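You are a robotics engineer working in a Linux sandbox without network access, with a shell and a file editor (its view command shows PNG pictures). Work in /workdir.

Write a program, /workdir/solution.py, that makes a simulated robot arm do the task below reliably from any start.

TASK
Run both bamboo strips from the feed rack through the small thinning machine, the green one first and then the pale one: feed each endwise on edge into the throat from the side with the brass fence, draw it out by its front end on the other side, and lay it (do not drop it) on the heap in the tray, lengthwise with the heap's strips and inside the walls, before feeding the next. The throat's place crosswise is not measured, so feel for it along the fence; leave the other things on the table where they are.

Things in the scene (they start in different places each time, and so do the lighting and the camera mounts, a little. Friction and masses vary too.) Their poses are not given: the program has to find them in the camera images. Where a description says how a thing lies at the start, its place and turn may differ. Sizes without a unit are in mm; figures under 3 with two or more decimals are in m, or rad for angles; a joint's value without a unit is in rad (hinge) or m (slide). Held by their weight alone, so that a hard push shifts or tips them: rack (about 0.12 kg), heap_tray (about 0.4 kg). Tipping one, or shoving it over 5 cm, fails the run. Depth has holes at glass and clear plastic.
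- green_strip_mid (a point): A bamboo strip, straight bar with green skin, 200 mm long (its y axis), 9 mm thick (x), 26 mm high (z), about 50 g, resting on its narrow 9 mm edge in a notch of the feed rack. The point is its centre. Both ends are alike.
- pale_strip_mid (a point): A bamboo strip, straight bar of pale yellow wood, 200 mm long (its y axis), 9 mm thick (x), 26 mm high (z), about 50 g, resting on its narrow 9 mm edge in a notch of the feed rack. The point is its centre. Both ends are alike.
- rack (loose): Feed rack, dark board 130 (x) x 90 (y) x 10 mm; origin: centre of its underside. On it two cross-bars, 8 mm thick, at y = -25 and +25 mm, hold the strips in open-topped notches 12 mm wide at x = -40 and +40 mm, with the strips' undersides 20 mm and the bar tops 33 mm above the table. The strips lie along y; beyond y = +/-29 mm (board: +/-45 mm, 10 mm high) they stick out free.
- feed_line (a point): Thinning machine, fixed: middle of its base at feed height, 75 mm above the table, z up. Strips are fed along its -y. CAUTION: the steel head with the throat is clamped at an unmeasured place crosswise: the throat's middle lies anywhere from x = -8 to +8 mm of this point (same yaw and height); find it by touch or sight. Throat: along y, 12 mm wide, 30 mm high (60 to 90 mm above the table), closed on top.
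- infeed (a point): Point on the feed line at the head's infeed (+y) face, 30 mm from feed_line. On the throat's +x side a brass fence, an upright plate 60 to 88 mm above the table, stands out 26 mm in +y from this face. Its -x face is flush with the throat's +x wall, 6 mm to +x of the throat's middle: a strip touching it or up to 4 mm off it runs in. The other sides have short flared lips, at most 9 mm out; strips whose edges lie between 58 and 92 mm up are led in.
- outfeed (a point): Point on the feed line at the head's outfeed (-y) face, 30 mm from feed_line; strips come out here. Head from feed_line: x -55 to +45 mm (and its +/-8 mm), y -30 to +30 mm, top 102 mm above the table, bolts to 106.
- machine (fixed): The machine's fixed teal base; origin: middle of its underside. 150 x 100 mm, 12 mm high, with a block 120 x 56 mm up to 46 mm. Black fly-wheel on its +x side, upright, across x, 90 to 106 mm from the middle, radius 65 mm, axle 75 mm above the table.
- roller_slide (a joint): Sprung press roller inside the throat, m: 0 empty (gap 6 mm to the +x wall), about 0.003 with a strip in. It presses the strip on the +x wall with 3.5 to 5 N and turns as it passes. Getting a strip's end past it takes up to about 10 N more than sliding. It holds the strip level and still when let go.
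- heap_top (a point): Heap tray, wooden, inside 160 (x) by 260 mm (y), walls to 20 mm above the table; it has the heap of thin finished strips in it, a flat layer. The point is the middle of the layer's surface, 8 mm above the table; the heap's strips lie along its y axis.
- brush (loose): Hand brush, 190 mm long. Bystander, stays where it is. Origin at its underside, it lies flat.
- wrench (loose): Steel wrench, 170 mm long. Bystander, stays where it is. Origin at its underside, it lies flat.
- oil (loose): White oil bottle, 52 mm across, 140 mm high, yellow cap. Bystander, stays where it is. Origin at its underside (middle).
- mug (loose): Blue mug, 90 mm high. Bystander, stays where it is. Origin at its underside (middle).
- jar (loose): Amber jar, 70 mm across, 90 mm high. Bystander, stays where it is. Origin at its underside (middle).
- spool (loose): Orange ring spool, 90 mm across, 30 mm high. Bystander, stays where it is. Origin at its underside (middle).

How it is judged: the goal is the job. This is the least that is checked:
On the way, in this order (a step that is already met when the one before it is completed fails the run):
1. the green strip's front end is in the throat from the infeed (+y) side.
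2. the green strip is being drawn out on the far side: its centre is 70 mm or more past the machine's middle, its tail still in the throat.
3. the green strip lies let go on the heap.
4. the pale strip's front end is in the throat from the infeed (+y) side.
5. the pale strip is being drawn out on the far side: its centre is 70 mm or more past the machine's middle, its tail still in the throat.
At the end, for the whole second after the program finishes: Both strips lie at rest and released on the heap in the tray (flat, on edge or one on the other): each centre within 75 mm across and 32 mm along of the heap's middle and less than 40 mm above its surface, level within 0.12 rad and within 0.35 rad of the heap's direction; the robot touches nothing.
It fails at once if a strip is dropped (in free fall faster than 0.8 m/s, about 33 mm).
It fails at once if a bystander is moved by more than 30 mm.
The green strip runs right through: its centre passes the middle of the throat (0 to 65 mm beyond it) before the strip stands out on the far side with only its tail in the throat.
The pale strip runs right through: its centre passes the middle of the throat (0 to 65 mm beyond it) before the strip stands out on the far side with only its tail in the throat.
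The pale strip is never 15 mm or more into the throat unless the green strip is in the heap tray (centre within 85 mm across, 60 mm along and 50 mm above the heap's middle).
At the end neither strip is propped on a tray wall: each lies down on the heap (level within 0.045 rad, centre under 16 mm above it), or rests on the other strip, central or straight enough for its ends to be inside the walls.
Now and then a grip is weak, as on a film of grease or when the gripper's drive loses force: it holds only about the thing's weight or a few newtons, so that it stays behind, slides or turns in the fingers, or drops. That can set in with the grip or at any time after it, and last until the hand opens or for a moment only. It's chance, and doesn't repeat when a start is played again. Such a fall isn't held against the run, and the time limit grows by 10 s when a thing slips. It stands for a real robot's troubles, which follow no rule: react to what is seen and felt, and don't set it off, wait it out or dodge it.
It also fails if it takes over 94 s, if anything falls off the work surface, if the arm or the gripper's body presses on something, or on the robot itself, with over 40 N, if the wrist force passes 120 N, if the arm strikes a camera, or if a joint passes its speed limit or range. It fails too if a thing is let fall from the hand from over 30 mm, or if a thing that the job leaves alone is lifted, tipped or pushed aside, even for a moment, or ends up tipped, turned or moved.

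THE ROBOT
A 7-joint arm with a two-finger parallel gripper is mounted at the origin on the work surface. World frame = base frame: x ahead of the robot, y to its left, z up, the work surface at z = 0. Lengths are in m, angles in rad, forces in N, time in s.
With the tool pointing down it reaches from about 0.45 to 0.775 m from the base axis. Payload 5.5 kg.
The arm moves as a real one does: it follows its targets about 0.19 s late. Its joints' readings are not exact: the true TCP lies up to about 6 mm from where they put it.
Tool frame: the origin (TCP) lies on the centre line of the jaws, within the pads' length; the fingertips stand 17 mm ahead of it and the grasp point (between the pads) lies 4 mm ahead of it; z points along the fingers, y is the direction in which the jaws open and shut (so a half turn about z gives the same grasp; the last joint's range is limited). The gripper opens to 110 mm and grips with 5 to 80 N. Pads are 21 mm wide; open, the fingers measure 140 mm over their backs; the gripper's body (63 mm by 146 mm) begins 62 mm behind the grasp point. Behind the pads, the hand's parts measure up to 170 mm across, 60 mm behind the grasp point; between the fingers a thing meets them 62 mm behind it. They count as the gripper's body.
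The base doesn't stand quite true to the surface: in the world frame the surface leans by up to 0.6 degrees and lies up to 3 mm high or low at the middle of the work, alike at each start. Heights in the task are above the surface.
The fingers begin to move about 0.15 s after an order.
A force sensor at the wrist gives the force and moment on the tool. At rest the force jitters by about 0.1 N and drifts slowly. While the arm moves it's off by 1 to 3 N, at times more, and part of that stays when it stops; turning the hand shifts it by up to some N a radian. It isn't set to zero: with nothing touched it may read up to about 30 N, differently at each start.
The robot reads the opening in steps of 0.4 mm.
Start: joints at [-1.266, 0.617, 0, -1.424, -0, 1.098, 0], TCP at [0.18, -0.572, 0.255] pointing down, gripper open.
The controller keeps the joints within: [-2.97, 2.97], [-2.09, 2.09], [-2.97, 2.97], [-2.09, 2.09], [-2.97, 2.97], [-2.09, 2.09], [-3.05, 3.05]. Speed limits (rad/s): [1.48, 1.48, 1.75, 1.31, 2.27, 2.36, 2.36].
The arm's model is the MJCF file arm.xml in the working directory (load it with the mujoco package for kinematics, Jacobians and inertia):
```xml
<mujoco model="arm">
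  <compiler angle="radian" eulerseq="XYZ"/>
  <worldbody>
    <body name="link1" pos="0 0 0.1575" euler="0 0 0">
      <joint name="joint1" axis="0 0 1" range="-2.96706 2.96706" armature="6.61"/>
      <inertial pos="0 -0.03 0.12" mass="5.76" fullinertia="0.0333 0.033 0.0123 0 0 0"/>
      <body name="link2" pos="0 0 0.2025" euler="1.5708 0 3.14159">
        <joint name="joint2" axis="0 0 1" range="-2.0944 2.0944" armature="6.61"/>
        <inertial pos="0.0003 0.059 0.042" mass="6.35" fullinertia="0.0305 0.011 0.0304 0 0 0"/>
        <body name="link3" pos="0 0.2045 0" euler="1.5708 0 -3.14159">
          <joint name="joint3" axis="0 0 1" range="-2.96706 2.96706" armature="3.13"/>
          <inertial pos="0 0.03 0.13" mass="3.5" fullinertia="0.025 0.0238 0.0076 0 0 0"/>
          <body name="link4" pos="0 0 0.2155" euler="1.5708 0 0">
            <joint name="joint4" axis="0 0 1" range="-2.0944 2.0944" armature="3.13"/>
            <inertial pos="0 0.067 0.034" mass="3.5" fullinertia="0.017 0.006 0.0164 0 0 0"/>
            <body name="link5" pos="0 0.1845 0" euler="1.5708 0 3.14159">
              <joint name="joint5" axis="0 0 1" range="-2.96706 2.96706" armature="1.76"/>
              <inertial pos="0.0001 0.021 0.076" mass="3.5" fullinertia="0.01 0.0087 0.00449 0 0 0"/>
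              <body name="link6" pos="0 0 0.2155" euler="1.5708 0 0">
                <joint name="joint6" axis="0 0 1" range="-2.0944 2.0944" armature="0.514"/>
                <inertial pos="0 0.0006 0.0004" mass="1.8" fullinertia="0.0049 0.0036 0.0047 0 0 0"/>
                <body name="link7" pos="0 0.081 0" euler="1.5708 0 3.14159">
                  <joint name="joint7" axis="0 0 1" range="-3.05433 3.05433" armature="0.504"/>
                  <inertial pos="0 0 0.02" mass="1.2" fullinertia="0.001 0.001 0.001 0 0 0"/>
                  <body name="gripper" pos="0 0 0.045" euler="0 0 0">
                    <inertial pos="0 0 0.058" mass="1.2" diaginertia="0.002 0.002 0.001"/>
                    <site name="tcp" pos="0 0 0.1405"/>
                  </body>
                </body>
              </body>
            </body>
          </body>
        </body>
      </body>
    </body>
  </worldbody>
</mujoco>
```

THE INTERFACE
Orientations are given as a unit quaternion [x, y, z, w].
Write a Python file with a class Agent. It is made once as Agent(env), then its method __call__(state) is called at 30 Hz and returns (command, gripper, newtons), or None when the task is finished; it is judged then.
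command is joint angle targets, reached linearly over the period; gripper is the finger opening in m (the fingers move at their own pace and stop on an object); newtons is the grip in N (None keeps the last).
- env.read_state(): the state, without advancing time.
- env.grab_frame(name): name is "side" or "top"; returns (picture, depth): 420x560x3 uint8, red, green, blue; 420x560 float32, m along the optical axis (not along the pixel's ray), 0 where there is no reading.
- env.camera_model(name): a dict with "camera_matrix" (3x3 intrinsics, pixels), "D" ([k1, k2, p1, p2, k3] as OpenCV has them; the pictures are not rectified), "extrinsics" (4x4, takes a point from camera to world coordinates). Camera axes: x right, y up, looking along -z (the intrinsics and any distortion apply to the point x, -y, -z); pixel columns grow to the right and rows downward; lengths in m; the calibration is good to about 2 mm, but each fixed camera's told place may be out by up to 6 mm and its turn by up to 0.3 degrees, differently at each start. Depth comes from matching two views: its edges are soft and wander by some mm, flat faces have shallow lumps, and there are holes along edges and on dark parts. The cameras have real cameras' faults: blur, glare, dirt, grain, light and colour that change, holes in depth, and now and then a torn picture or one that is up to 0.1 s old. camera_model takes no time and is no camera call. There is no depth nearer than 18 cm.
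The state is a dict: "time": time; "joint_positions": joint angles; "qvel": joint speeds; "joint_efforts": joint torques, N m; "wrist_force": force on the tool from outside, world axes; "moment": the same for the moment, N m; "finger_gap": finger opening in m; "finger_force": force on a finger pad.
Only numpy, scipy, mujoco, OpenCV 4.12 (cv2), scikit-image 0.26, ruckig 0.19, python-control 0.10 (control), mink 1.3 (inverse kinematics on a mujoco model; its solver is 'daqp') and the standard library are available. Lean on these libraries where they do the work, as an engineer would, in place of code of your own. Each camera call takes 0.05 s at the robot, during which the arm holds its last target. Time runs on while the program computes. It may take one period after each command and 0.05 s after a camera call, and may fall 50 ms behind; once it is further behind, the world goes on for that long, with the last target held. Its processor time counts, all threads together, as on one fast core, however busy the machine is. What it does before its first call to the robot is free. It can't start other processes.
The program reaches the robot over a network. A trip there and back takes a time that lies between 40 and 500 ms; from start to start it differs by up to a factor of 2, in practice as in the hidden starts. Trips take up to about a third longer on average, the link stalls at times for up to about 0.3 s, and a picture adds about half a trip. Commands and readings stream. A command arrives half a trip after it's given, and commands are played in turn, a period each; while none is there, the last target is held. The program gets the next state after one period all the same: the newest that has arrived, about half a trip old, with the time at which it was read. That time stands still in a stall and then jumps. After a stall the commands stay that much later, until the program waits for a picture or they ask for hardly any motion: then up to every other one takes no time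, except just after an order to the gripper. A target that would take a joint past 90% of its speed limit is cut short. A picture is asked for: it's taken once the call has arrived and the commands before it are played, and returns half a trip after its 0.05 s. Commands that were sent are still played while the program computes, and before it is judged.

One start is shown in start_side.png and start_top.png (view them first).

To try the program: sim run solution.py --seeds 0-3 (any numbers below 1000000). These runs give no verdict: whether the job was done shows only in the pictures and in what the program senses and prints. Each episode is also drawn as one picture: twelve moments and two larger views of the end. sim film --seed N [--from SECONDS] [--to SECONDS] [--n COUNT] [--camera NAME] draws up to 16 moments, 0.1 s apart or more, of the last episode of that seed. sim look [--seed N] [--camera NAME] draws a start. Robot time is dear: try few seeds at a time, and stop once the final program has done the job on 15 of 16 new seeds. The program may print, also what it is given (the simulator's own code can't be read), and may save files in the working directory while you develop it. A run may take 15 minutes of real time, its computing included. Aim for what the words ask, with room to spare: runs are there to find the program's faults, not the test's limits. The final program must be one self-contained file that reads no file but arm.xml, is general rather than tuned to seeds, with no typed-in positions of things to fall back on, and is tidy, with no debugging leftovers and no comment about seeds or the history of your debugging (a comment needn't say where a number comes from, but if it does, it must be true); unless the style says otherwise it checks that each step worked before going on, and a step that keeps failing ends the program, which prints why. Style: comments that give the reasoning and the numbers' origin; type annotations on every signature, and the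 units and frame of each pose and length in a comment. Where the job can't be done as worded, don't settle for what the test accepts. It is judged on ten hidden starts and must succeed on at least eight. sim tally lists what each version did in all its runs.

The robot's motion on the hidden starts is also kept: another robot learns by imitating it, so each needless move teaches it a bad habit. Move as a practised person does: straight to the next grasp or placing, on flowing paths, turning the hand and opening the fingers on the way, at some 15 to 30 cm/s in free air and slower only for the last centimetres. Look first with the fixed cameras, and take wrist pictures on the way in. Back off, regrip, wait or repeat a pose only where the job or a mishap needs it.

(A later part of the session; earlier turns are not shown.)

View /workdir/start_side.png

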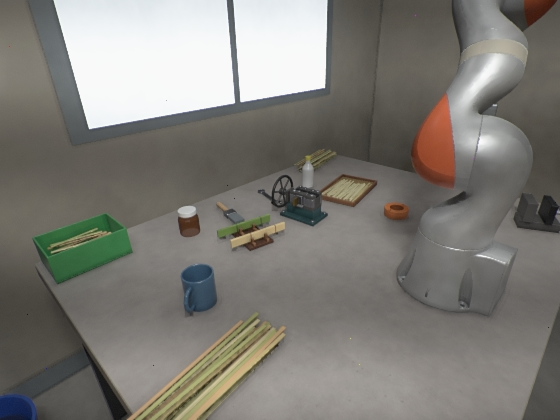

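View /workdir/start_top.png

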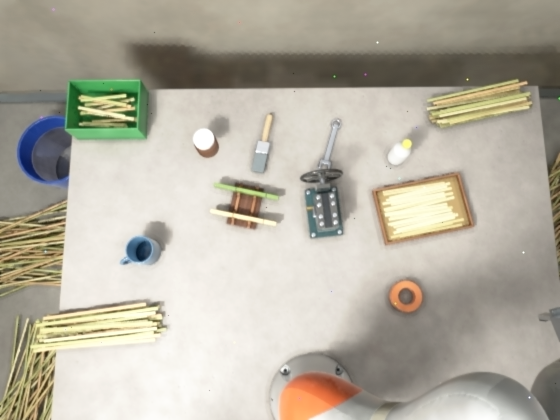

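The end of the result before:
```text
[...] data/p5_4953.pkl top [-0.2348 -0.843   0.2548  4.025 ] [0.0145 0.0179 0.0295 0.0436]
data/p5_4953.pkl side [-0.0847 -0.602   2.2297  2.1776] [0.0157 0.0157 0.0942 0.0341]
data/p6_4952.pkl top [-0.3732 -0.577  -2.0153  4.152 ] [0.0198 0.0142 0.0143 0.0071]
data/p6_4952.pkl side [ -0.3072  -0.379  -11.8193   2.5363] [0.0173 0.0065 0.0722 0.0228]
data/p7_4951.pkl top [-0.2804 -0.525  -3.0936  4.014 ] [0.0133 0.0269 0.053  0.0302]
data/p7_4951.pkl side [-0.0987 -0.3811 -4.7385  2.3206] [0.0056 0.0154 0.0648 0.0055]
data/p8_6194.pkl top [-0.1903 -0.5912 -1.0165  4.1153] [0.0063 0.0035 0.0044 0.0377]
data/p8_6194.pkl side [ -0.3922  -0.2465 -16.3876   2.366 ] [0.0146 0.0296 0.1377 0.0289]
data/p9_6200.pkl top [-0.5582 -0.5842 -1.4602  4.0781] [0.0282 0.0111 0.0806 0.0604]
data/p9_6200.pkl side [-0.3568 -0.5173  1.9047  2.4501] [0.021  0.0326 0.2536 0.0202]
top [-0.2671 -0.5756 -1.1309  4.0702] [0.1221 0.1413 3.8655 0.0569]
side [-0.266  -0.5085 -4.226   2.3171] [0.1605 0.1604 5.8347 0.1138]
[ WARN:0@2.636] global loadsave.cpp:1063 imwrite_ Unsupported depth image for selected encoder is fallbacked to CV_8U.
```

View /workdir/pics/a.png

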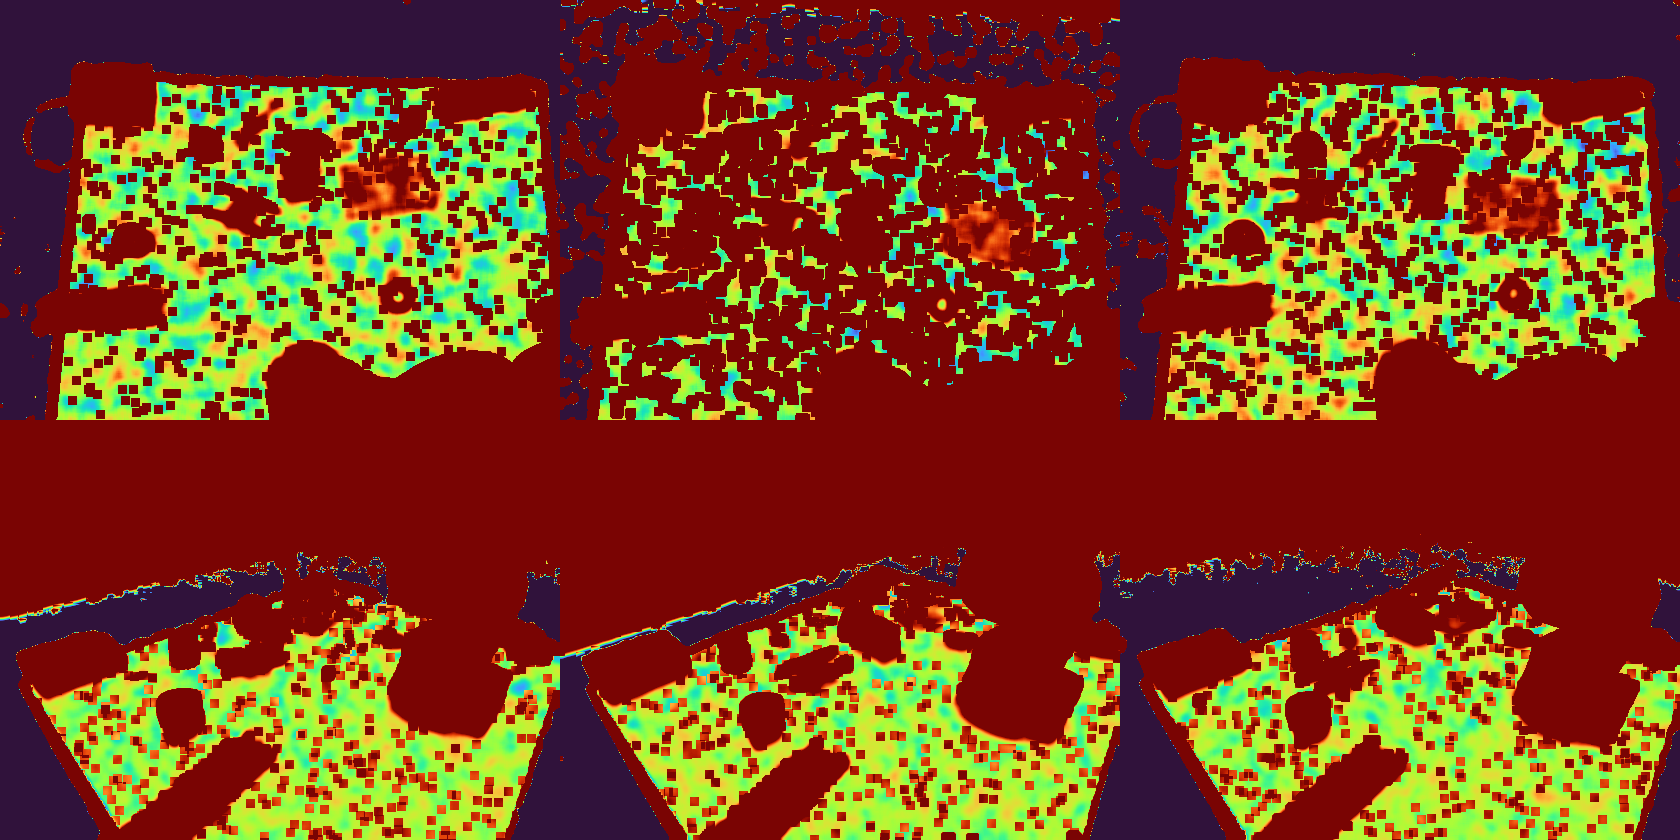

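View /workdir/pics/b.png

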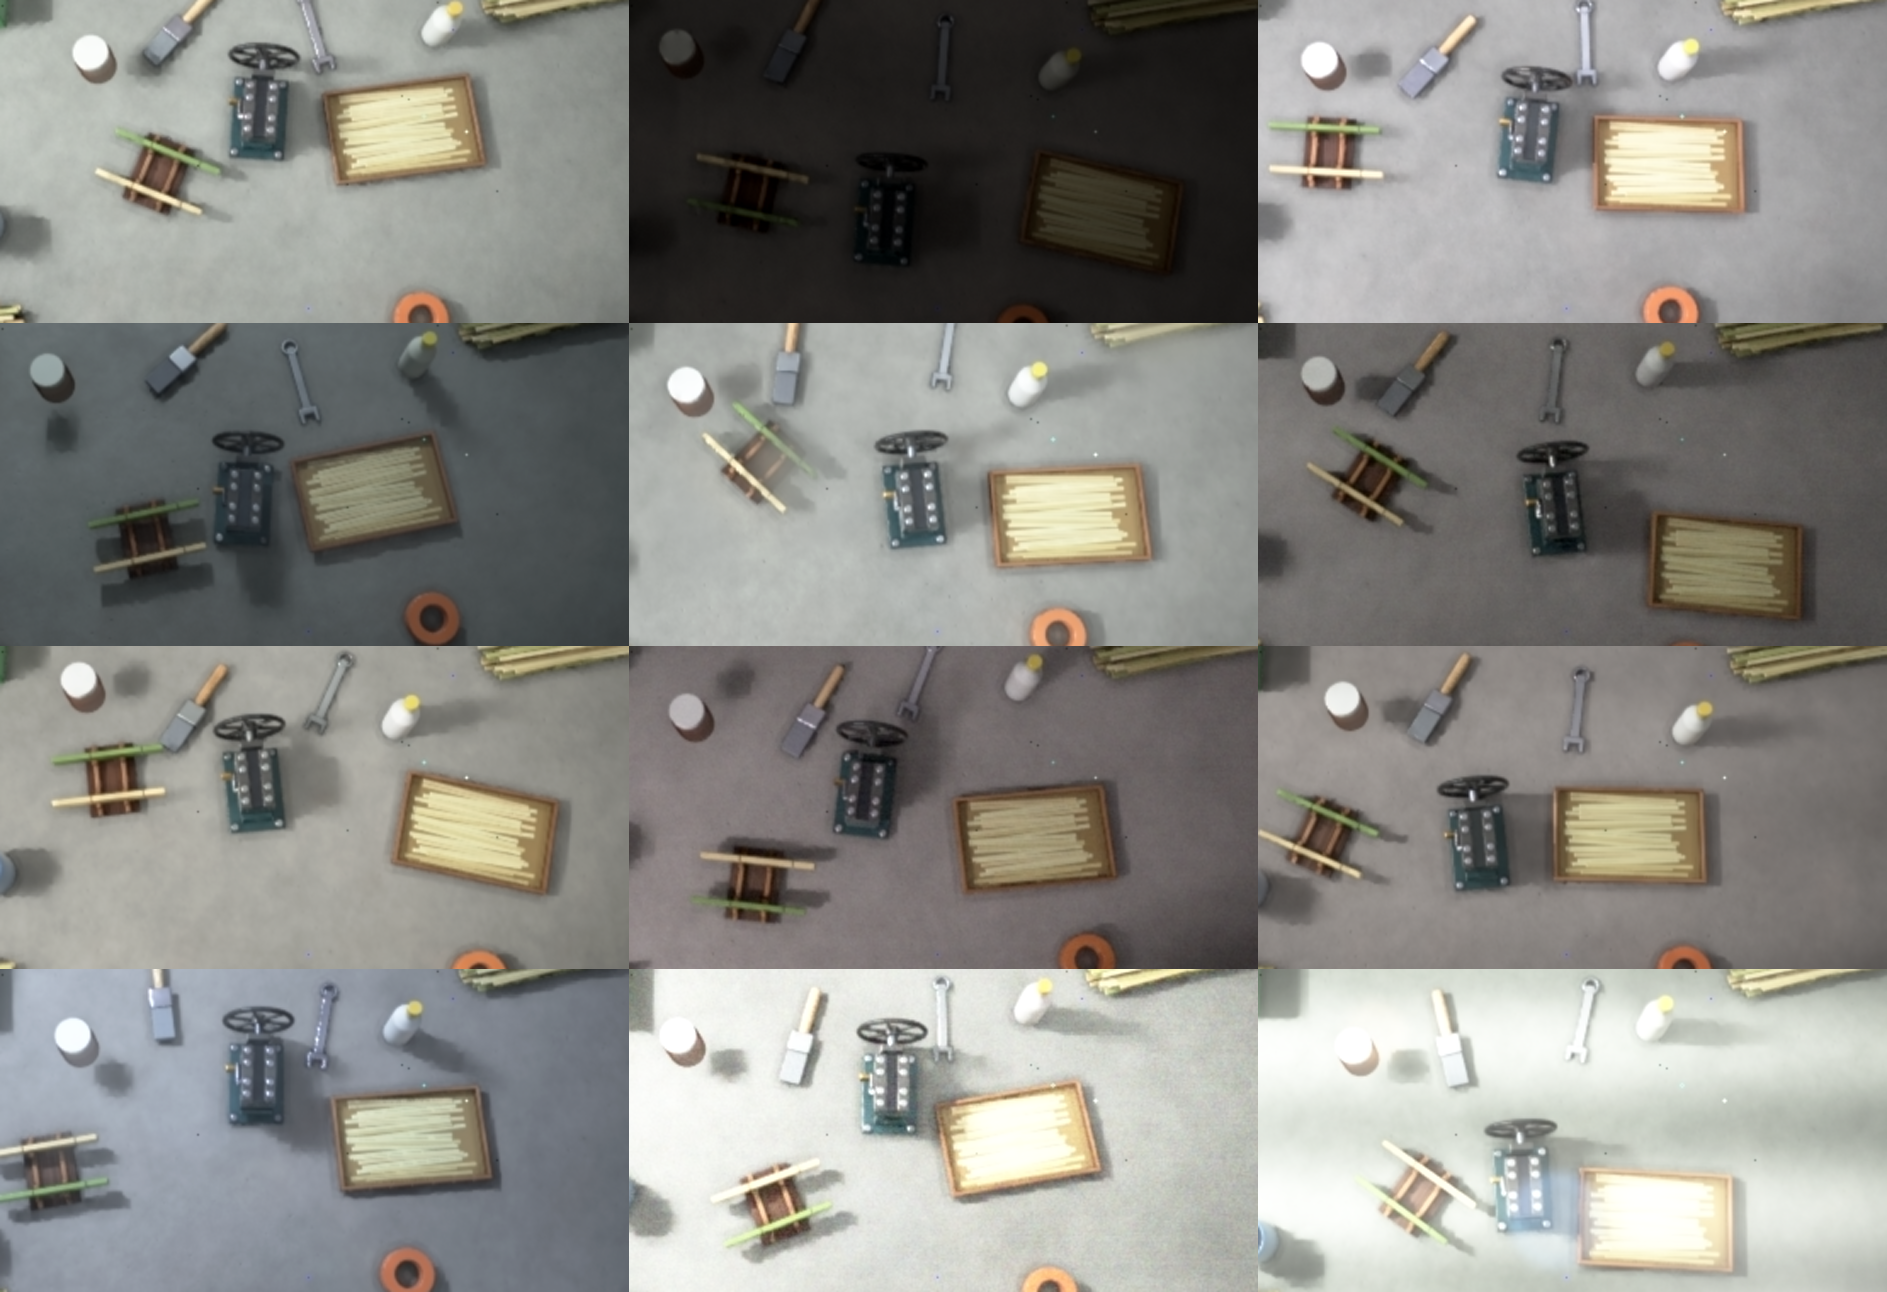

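```bash
cd /workdir; cat > dev/vis.py <<'E'
from __future__ import annotations
import cv2, numpy as np
from scipy.spatial.transform import Rotation
from scipy.optimize import minimize
cv2.setNumThreads(1)
SURFACE_TURN = Rotation.from_euler("xy", [-0.54, 0.26], degrees=True).as_matrix()
SURFACE_ORIGIN = np.array([0.0,0.0,0.0008])
def rot_z(a):
    c,s=np.cos(a),np.sin(a); return np.array([[c,-s,0],[s,c,0],[0,0,1.]])
class Camera:
    def __init__(s,m):
        s.K=m["camera_matrix"];s.D=m["D"];T=m["extrinsics"]
        s.R=SURFACE_TURN.T@T[:3,:3]@np.diag([1,-1,-1.]); s.t=SURFACE_TURN.T@(T[:3,3]-SURFACE_ORIGIN)
        v,u=np.mgrid[:420,:560]
        n=cv2.undistortPoints(np.stack([u,v],-1).reshape(-1,1,2).astype(float),s.K,s.D).reshape(420,560,2)
        s.rays=np.dstack([n,np.ones((420,560))])
    def cloud(s,z): return (s.rays*z[...,None])@s.R.T+s.t
    def level(s,z):
        P=s.cloud(z)[::3,::3];ok=(z[::3,::3]>0)&(abs(P[...,2])<.03)&(P[...,0]>.2)&(P[...,0]<.9)&(abs(P[...,1])<.55)
        Q=P[ok];A=np.c_[Q[:,:2]-s.t[:2],np.ones(len(Q))];w=np.ones(len(Q),bool)
        for i in range(5):
            p=np.linalg.lstsq(A[w],Q[w,2],rcond=None)[0];r=Q[:,2]-A@p;w=abs(r)<2.3*r[w].std()
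        s.R=Rotation.from_rotvec([-p[1],p[0],0]).as_matrix()@s.R; s.t=s.t-[0,0,p[2]]
        return p
    def project(s,P):
        c=(P-s.t)@s.R; x,y=c[...,0]/c[...,2],c[...,1]/c[...,2];k1,k2,p1,p2,k3=s.D;r=x*x+y*y
        f=1+r*(k1+r*(k2+r*k3))
        return np.stack([s.K[0,0]*(x*f+2*p1*x*y+p2*(r+2*x*x))+s.K[0,2],s.K[1,1]*(y*f+p1*(r+2*y*y)+2*p2*x*y)+s.K[1,2]],-1)
E
cat > dev/v3.py <<'E'
import sys,pickle,glob;sys.path.insert(0,"dev")
from vis import *
out=[];out2=[]
for f in sorted(glob.glob("data/p*.pkl")):
    d=pickle.load(open(f,"rb"));c=Camera(d["top_m"]);z=np.median([x[1] for x in d["top"]],0);im=np.mean([x[0] for x in d["top"]],0)
    p=c.level(z);print(np.degrees(p[:2]),p[2],c.level(z))
    P=c.cloud(z);m=((z>0)&(abs(P[...,2]-.1)<.012)).astype(np.uint8);m=cv2.morphologyEx(cv2.morphologyEx(m,cv2.MORPH_CLOSE,np.ones((3,3))),cv2.MORPH_OPEN,np.ones((13,13)))
    n,l,st,ce=cv2.connectedComponentsWithStats(m);k=1+np.argmin(np.hypot(*(ce[1:]-[310,210]).T));u,v=ce[k].astype(int)
    a=im[v-50:v+35,u-30:u+30,::-1];a=a/np.percentile(a,80)*200
    out.append(cv2.resize(np.clip(a,0,255).astype(np.uint8),None,fx=5.5,fy=5.5,interpolation=cv2.INTER_CUBIC))
    s=Camera(d["side_m"]);u,v=s.project(P[(l==k)&(z>0)].mean(0)).astype(int)
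    a=np.mean([x[0] for x in d["side"]],0)[v-25:v+40,u-40:u+30,::-1];a=a/np.percentile(a,80)*170
    out2.append(cv2.resize(np.clip(a,0,255).astype(np.uint8),None,fx=6.5,fy=6.5,interpolation=cv2.INTER_CUBIC))
cv2.imwrite("pics/a.png",np.vstack([np.hstack(out[:6]),np.hstack(out[6:])]))
cv2.imwrite("pics/b.png",np.vstack([np.hstack(out2[i:i+4]) for i in (0,4,8)]))
E
python dev/v3.py
```

View /workdir/pics/a.png

View /workdir/pics/b.png

```text
[-0.02329472 -0.17292474] 0.005467140085282466 [ 3.23516760e-05 -2.72850960e-05  2.11332184e-05]
[-0.06471964 -0.04855645] 0.0005256405734450691 [-3.86043929e-05 -5.21632668e-07  9.96608635e-06]
[0.01179954 0.21316112] -0.00856408424190823 [ 3.40212151e-05 -3.67438401e-05 -3.68775041e-06]
[-0.04619627  0.26348648] 0.004059883496183878 [ 3.64755801e-05 -1.04832996e-04  1.78751133e-05]
[-0.01796754  0.03492908] 0.0057347068891818835 [ 3.12059578e-05 -5.52906468e-05  2.92493599e-05]
[ 0.1384734  -0.00810196] 0.0027779925315384625 [-1.22746505e-04 -6.94514744e-05  6.31220986e-05]
[ 0.22336634 -0.09740062] -0.004884251544392655 [-6.43047357e-05  7.63318410e-05  1.06856621e-05]
[ 0.02701241 -0.28507359] 0.0015132853731955622 [-3.92293513e-05  5.93670552e-05  2.91167884e-05]
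[-0.09338044 -0.02801694] 0.00022168463166750946 [1.82926076e-05 8.41061715e-06 5.14864597e-07]
[-0.0332664   0.04528808] -0.0011617903832996561 [-6.41566767e-06  1.58967539e-05 -1.10105995e-06]
[ 0.05797507 -0.03441824] 0.0002708656402372562 [-1.50757145e-05 -6.81312106e-06  1.28676089e-05]
[-0.25784404 -0.02037372] 0.001804877761185433 [ 1.15329589e-04  2.55265311e-05 -3.40991138e-05]
```

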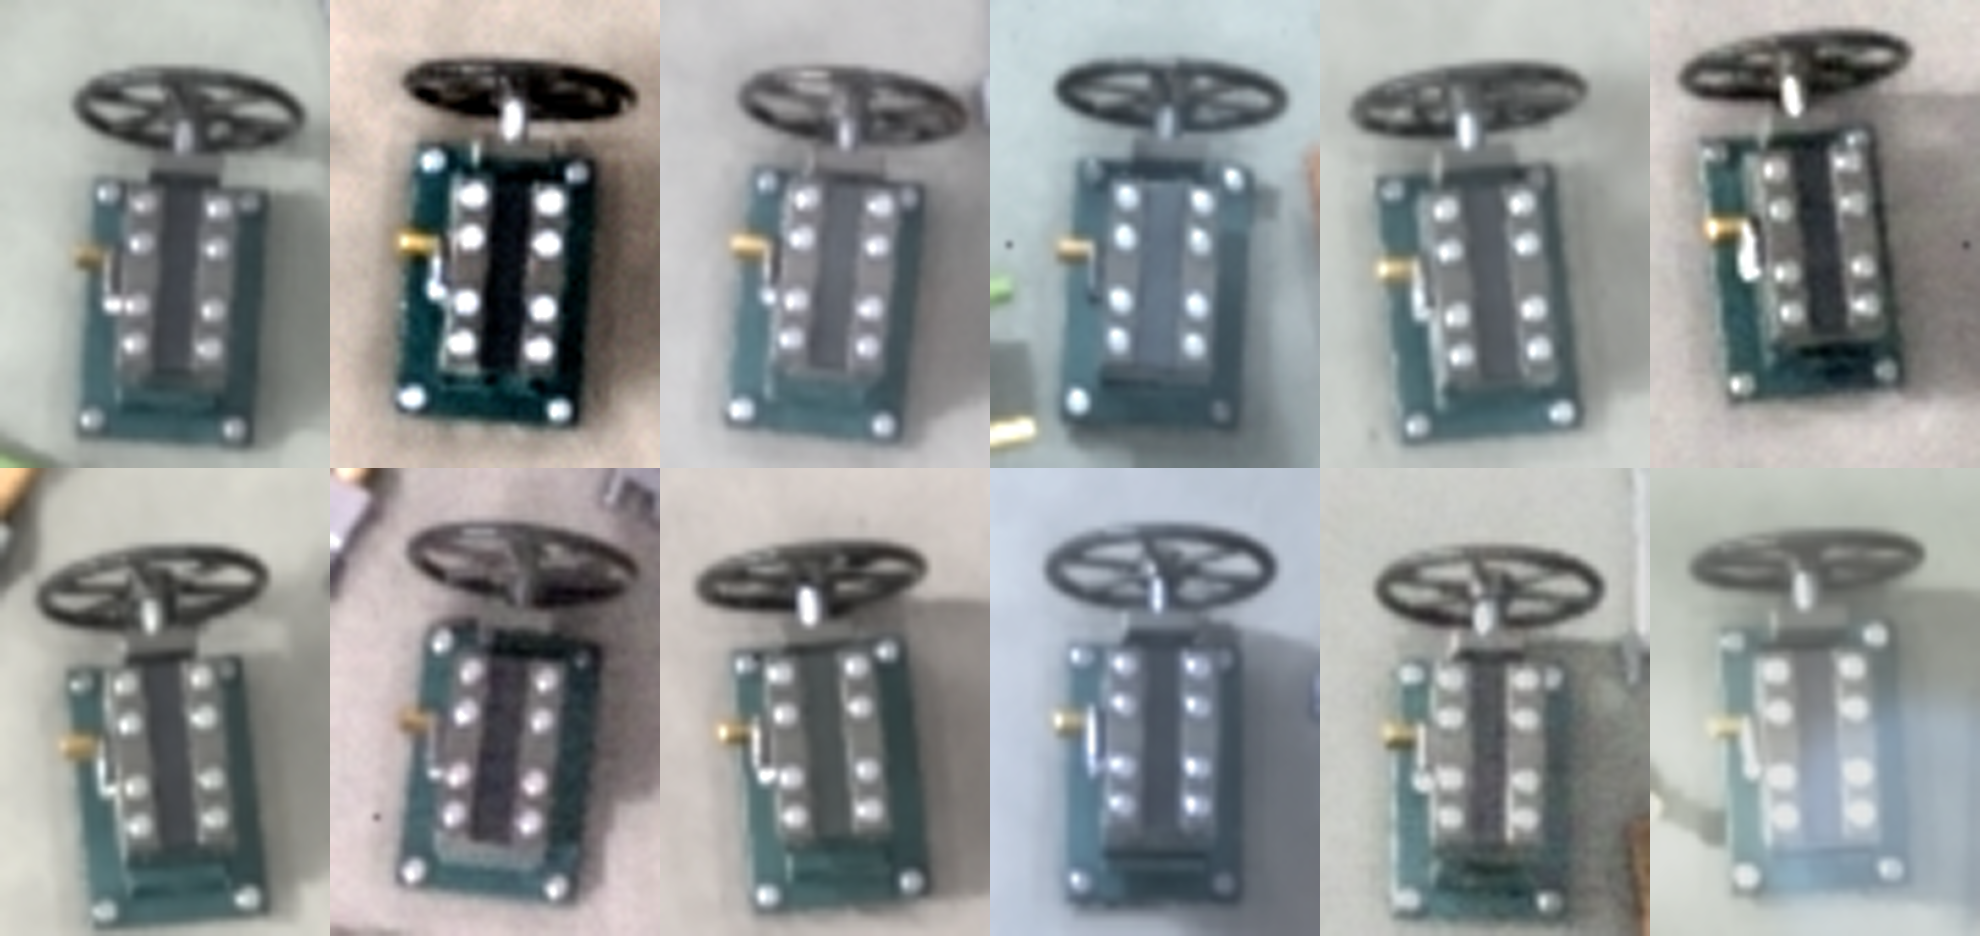

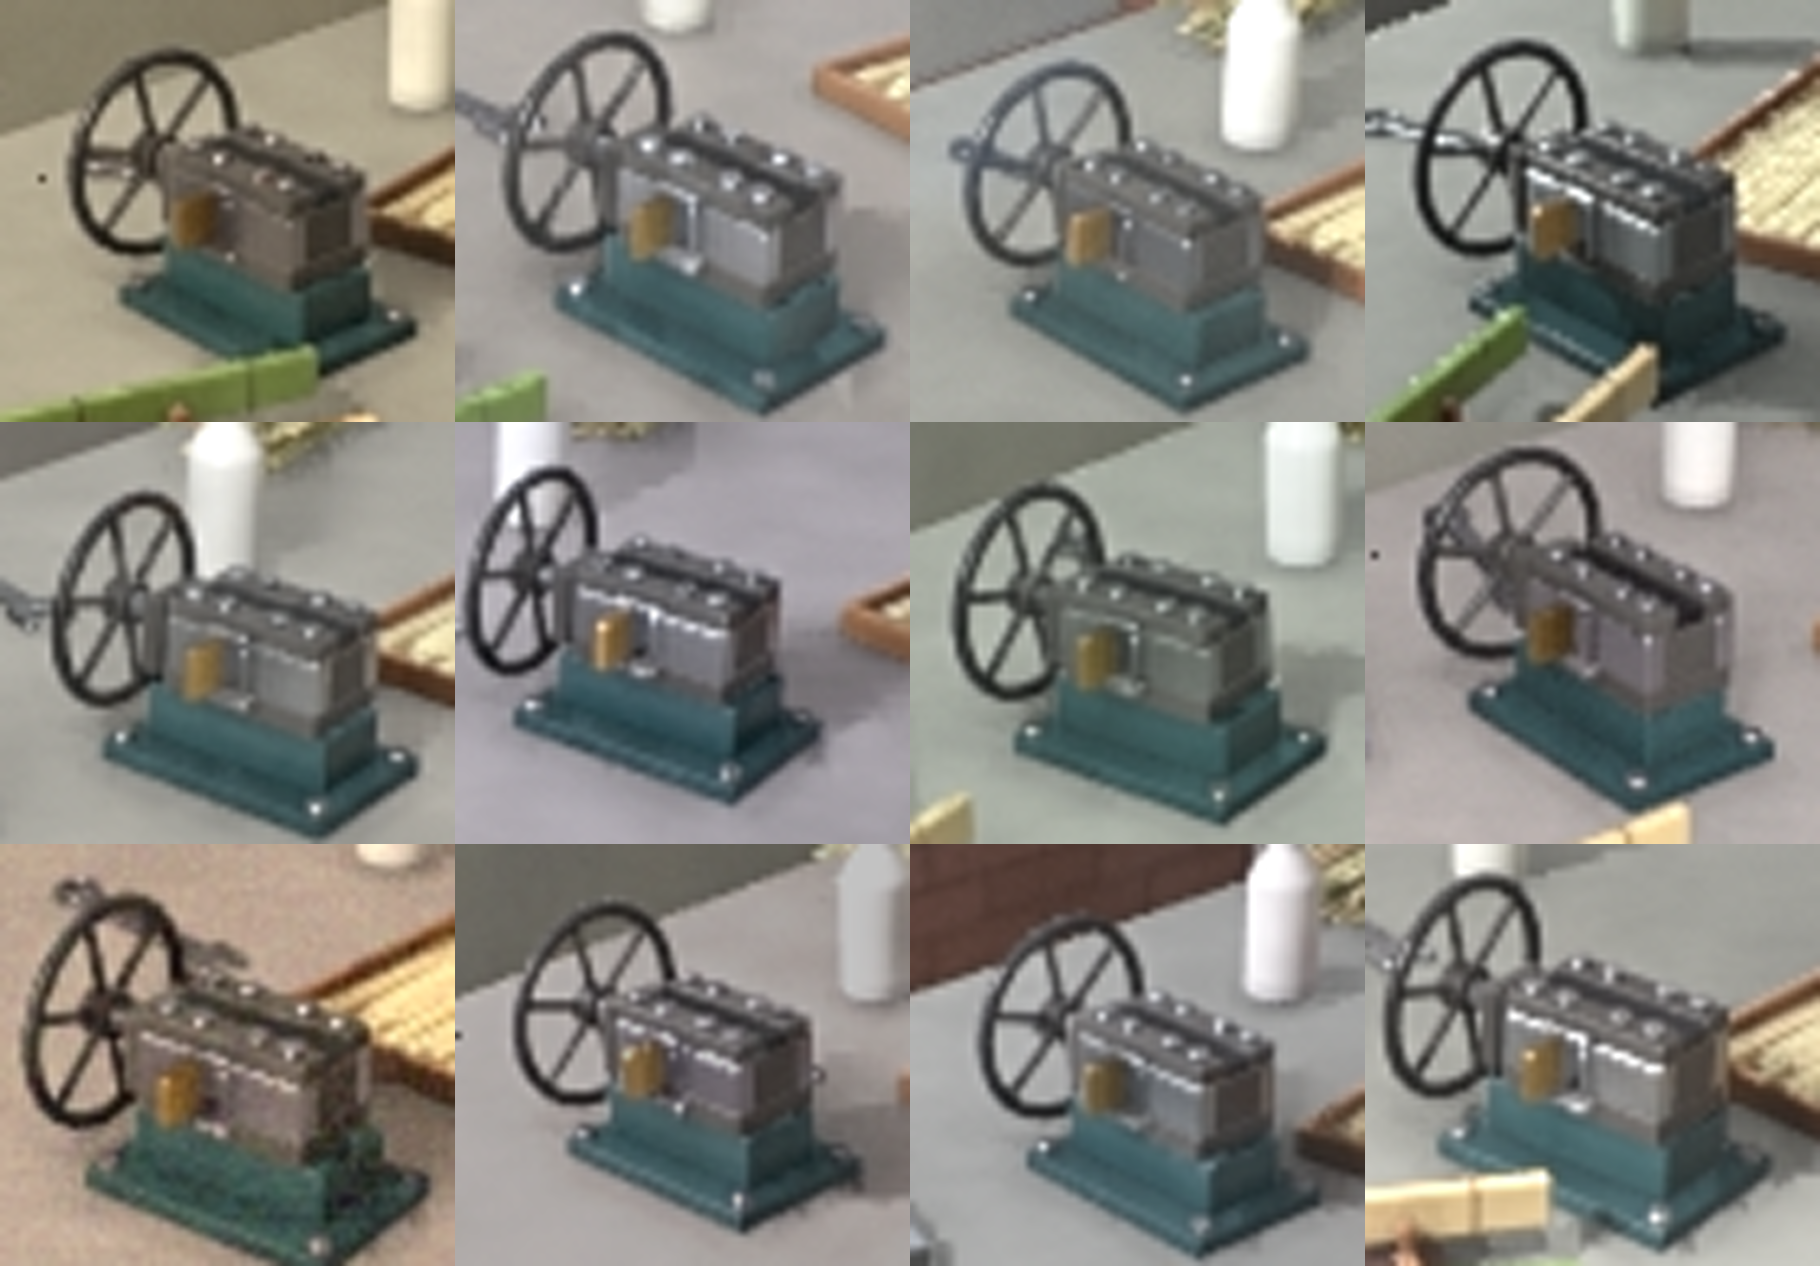

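```bash
cd /workdir; cat >> dev/vis.py <<'E'
from scipy.optimize import differential_evolution
def sample(img,uv):
    m=uv.reshape(uv.shape[0],-1,2).astype(np.float32)
    return cv2.remap(img,m,None,cv2.INTER_LINEAR,borderMode=cv2.BORDER_REPLICATE).reshape(uv.shape[:-1]+img.shape[2:])
GX=np.arange(.25,.95,.004);GY=np.arange(-.65,.65,.004)
class View:
    def __init__(s,cam,frames):
        s.cam=cam
        rgb=np.median([f[0] for f in frames],0).astype(np.float32)
        zs=np.array([f[1] for f in frames]);z=zs.sum(0)/np.maximum((zs>0).sum(0),1)
        s.z=z
        cam.level(z)
        P=cam.cloud(z);ok=(z>0)
        h=np.where(ok,P[...,2],0).astype(np.float32);w=cv2.GaussianBlur(ok.astype(np.float32),(0,0),1.2)
        s.h=np.where(ok,h,cv2.GaussianBlur(h,(0,0),1.2)/np.maximum(w,1e-3)).astype(np.float32)
        tab=ok&(abs(h)<.005)
        s.rgb=rgb/np.median(rgb[tab],0)
    def plan(s,img,z):
        X,Y=np.meshgrid(GX,GY,indexing="ij");return sample(img,s.cam.project(np.dstack([X,Y,X*0+z])))
def match(ev,fn,r,yaws):
    n=int(r/.004);u,v=np.mgrid[-n:n+1,-n:n+1]*.004;best=(-9,)
    for a in yaws:
        c,s=np.cos(a),np.sin(a);k=fn(c*u+s*v,-s*u+c*v).astype(np.float32)
        R=cv2.filter2D(ev,-1,k,borderType=cv2.BORDER_CONSTANT);i,j=np.unravel_index(R.argmax(),R.shape)
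        if R[i,j]>best[0]:best=(R[i,j],np.array([GX[i],GY[j],a]))
    return best
def place(p,pts):
    c,s=np.cos(p[2])[:,None],np.sin(p[2])[:,None];x,y,z=pts.reshape(-1,3).T
    return np.stack([p[0][:,None]+c*x-s*y,p[1][:,None]+s*x+c*y,z+0*c],-1).reshape((-1,)+pts.shape)
def steps(view,img,seg,n=10):
    uv=view.cam.project(seg);a,b=uv[...,0,:],uv[...,1,:];d=b-a;L=np.linalg.norm(d,axis=-1,keepdims=True);nrm=d[...,::-1]*[1,-1]/L
    pts=a[...,None,:]+d[...,None,:]*((np.arange(n)+.5)/n)[:,None]
    return (sample(img,pts+.8*nrm[...,None,:])-sample(img,pts-.8*nrm[...,None,:])).mean(2),L[...,0]
def opt(fn,p0,span,it=30,pop=12):
    r=differential_evolution(lambda p:-fn(p),list(zip(p0-span,p0+span)),x0=p0,vectorized=True,updating="deferred",polish=False,maxiter=it,popsize=pop,tol=0,rng=0,recombination=.9)
    return r.x,-r.fun
E
cat > dev/v4.py <<'E'
import sys,pickle,glob,time;sys.path.insert(0,"dev")
from vis import *
def box(u,v,x0,x1,hy): return (u>x0)&(u<x1)&(abs(v)<hy)
def mt(u,v):
    a=box(u,v,-.055,.045,.03)|box(u,v,.088,.108,.055);b=box(u,v,-.1,.14,.085)&~a&~box(u,v,0,.1,.03)
    return a/a.sum()-b/b.sum()
E_=np.array([[[-.075,.05,.012],[0,.05,.012]],[[.02,.05,.012],[.075,.05,.012]],[[-.075,-.05,.012],[-.02,-.05,.012]],[[-.075,-.05,.0],[-.075,.05,.0]]])
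th=np.linspace(0,2*np.pi,40,endpoint=False);ring=np.c_[th*0+.098,.061*np.cos(th),.075+.061*np.sin(th)]
O=[];O2=[];O3=[];ch=[]
for f in sorted(glob.glob("data/p*.pkl")):
    d=pickle.load(open(f,"rb"));t=time.time();V=View(Camera(d["top_m"]),d["top"]);t1=time.time()
    ev=V.plan(np.clip((V.h-.05)/.04,0,1),.1)
    sc,p=match(ev,mt,.16,np.radians(np.arange(-180,180,10)));t2=time.time()
    g=V.rgb.mean(2);dog=cv2.GaussianBlur(g,(0,0),.8)-cv2.GaussianBlur(g,(0,0),2.2)
    def fn(p):
        s,L=steps(V,V.rgb[...,0],place(p,E_));return (abs(s)*L).sum(1)/100-sample(dog,V.cam.project(place(p,ring))).mean(1)*2
    q,s=opt(fn,p,np.array([.015,.015,.2]));print(f,sc,p,q,s,t1-t,t2-t1,time.time()-t2)
    u,v=np.mgrid[.13:-.1:-.0005,.08:-.08:-.0005]
    o=[sample(V.rgb,V.cam.project(place(q[:,None],np.dstack([u,v,u*0+z]))[0])) for z in(.105,.014,.088)]
    O.append(o[0]);O2.append(o[1])
    gg=o[0].mean(2);gg=cv2.GaussianBlur(gg,(0,0),4)-cv2.GaussianBlur(gg,(0,0),12)
    from skimage.feature import peak_local_max
    pk=peak_local_max(gg*((abs(abs(v)-.02)<.006)&(u<.055)&(u>-.06)),min_distance=16,num_peaks=8);print("  ",sorted([(round(u[i,j]*1e3,1).item(),round(v[i,j]*1e3,1).item()) for i,j in pk],key=lambda a:(a[1]>0,a[0])))
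    y=o[2][...,0]-o[2][...,2];y=cv2.GaussianBlur(y*((v>.03)&(v<.06)&(abs(u)<.03)),(0,0),4);i,j=np.unravel_index(y.argmax(),y.shape);print("   fence",u[i,j],v[i,j])
    gg=o[1].mean(2);gg=cv2.GaussianBlur(gg,(0,0),4)-cv2.GaussianBlur(gg,(0,0),12);O3.append(gg)
    S=View(Camera(d["side_m"]),d["side"])
    ch.append(np.hstack([np.hstack([.5+1.0*(W.rgb[...,1]-W.rgb[...,2]),.5+1.5*(W.rgb[...,1]-W.rgb[...,0])])[r0:r0+150].reshape(150,2,560)[:,:,c0:c0+245].reshape(150,-1) for W,r0,c0 in((V,140,130),(S,150,170))]))
gg=np.mean(O3,0);print([(u[i,j].round(4),v[i,j].round(4)) for i,j in peak_local_max(gg*((abs(abs(v)-.04)<.006)&(abs(abs(u)-.065)<.008)),min_distance=16,num_peaks=4)])
cv2.imwrite("pics/a.png",np.clip(np.vstack([np.hstack(O[:5]+[np.mean(O,0)]),np.hstack(O2[7:]+[np.mean(O2,0)])])[...,::-1]*170,0,255).astype(np.uint8))
cv2.imwrite("pics/b.png",np.clip(np.hstack([np.vstack(ch[:6]),np.vstack(ch[6:])])*255,0,255).astype(np.uint8))
E
python dev/v4.py
```

View /workdir/pics/a.png

View /workdir/pics/b.png

```text
data/p0_926.pkl 0.832298 [0.618 0.034 0.   ] [ 0.61244864  0.02918571 -0.04872566] 0.5060395747451002 0.0660855770111084 0.08657693862915039 0.02637028694152832
   [(-41.5, -16.0), (-20.5, -16.5), (13.0, -16.5), (35.5, -15.5), (-41.5, 23.5), (-20.5, 25.0), (13.5, 24.0), (35.0, 23.0)]
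   fence 0.010000000000000009 0.0495
data/p10_6191.pkl 0.8863278 [ 0.442 -0.002  0.   ] [ 0.4412518  -0.00459105 -0.05666839] 0.5957014006683291 0.06352710723876953 0.0859375 0.02571868896484375
   [(-42.5, -16.5), (-21.5, -17.0), (12.5, -17.0), (34.5, -17.0), (-42.5, 24.5), (-20.5, 22.0), (12.5, 22.5), (34.5, 23.0)]
   fence 0.009500000000000008 0.05
data/p11_6196.pkl 0.8517673 [ 0.574 -0.03   0.   ] [ 0.57128814 -0.03152508 -0.08817302] 0.34271782587799027 0.056336164474487305 0.08620810508728027 0.026136159896850586
   [(-39.5, -17.5), (-18.5, -17.5), (15.5, -17.5), (38.0, -17.0), (-40.0, 24.0), (-19.0, 23.0), (15.0, 24.0), (37.0, 24.0)]
   fence 0.012499999999999997 0.0495
data/p1_925.pkl 0.83830553 [0.514 0.038 0.   ] [ 0.51108019  0.03598319 -0.08768381] 0.4761486222614699 0.04860186576843262 0.08349084854125977 0.02496814727783203
   [(-41.5, -19.5), (-20.5, -19.0), (15.0, -18.0), (36.0, -18.5), (-40.5, 21.0), (-20.0, 21.0), (13.5, 20.5), (36.0, 21.0)]
   fence 0.008500000000000008 0.0485
data/p2_920.pkl 0.8680204 [ 0.514 -0.046  0.   ] [ 0.51293342 -0.0491126   0.08750535] 0.4295633716960501 0.052204132080078125 0.08742022514343262 0.025656938552856445
   [(-42.5, -16.0), (-21.5, -15.5), (12.0, -16.0), (34.0, -15.5), (-42.5, 23.5), (-22.0, 23.5), (12.0, 24.0), (34.0, 24.0)]
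   fence 0.009000000000000008 0.0505
data/p3_924.pkl 0.8634543 [ 0.502 -0.07   0.   ] [ 0.50091099 -0.07200656  0.11745253] 0.4691312118094092 0.05609941482543945 0.08721494674682617 0.025632143020629883
   [(-39.5, -14.5), (-19.0, -15.0), (15.5, -14.5), (37.5, -14.5), (-39.0, 25.0), (-18.0, 25.5), (15.5, 24.0), (37.5, 25.5)]
   fence 0.011499999999999996 0.053000000000000005
data/p4_4954.pkl 0.8427792 [0.582 0.038 0.   ] [0.5780973  0.03555333 0.12752424] 0.48953851519879055 0.05319857597351074 0.08715629577636719 0.025365352630615234
   [(-39.0, -15.5), (-18.0, -16.5), (15.5, -16.0), (38.0, -17.0), (-39.5, 23.5), (-18.0, 23.5), (16.0, 23.5), (38.0, 23.5)]
   fence 0.011499999999999996 0.0495
data/p5_4953.pkl 0.8087125 [0.578 0.046 0.   ] [ 0.57678483  0.04446162 -0.10535815] 0.43073840310703293 0.05361795425415039 0.08949589729309082 0.026416778564453125
   [(-50.5, -18.5), (-29.0, -19.0), (5.0, -18.5), (26.0, -18.5), (-50.0, 21.5), (-29.5, 22.0), (3.5, 22.0), (27.0, 21.5)]
   fence 0.0020000000000000018 0.0485
data/p6_4952.pkl 0.86000705 [0.482      0.086      0.17453293] [0.47909975 0.08645608 0.11152071] 0.43040503973544175 0.05047798156738281 0.0874032974243164 0.02606511116027832
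   [(-35.5, -14.5), (-14.0, -16.5), (19.5, -16.5), (41.5, -16.0), (-35.0, 23.0), (-14.0, 23.5), (19.5, 23.5), (41.5, 25.0)]
   fence 0.016 0.051000000000000004
data/p7_4951.pkl 0.83302444 [0.634 0.002 0.   ] [ 0.62965072  0.00241724 -0.0179487 ] 0.46880374076793296 0.05318307876586914 0.08417296409606934 0.026537656784057617
   [(-42.0, -14.5), (-21.0, -14.5), (13.5, -15.0), (35.0, -15.0), (-41.0, 25.5), (-20.0, 24.5), (14.0, 23.5), (35.5, 23.0)]
   fence 0.008500000000000008 0.052500000000000005
data/p8_6194.pkl 0.84414655 [ 0.634 -0.002  0.   ] [ 0.62563311 -0.00349774 -0.03017509] 0.43362880532891834 0.05972862243652344 0.09130382537841797 0.025492429733276367
   [(-39.5, -17.0), (-18.5, -14.5), (15.5, -14.5), (38.0, -15.0), (-39.5, 24.0), (-17.5, 22.0), (16.0, 25.0), (38.0, 25.5)]
   fence 0.011999999999999997 0.052000000000000005
data/p9_6200.pkl 0.8484022 [0.446 0.014 0.   ] [0.4419839  0.0096426  0.05378497] 0.24607674700063706 0.046231985092163086 0.08651089668273926 0.0254971981048584
   [(-43.0, -19.0), (14.0, -17.5), (36.0, -15.0), (52.0, -26.0), (-42.0, 21.5), (-19.5, 21.0), (13.5, 21.5), (36.5, 21.5)]
   fence 0.010000000000000009 0.051500000000000004
[(np.float64(-0.065), np.float64(0.0425)), (np.float64(-0.0655), np.float64(-0.037)), (np.float64(0.066), np.float64(0.043)), (np.float64(0.0665), np.float64(-0.0385))]
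```

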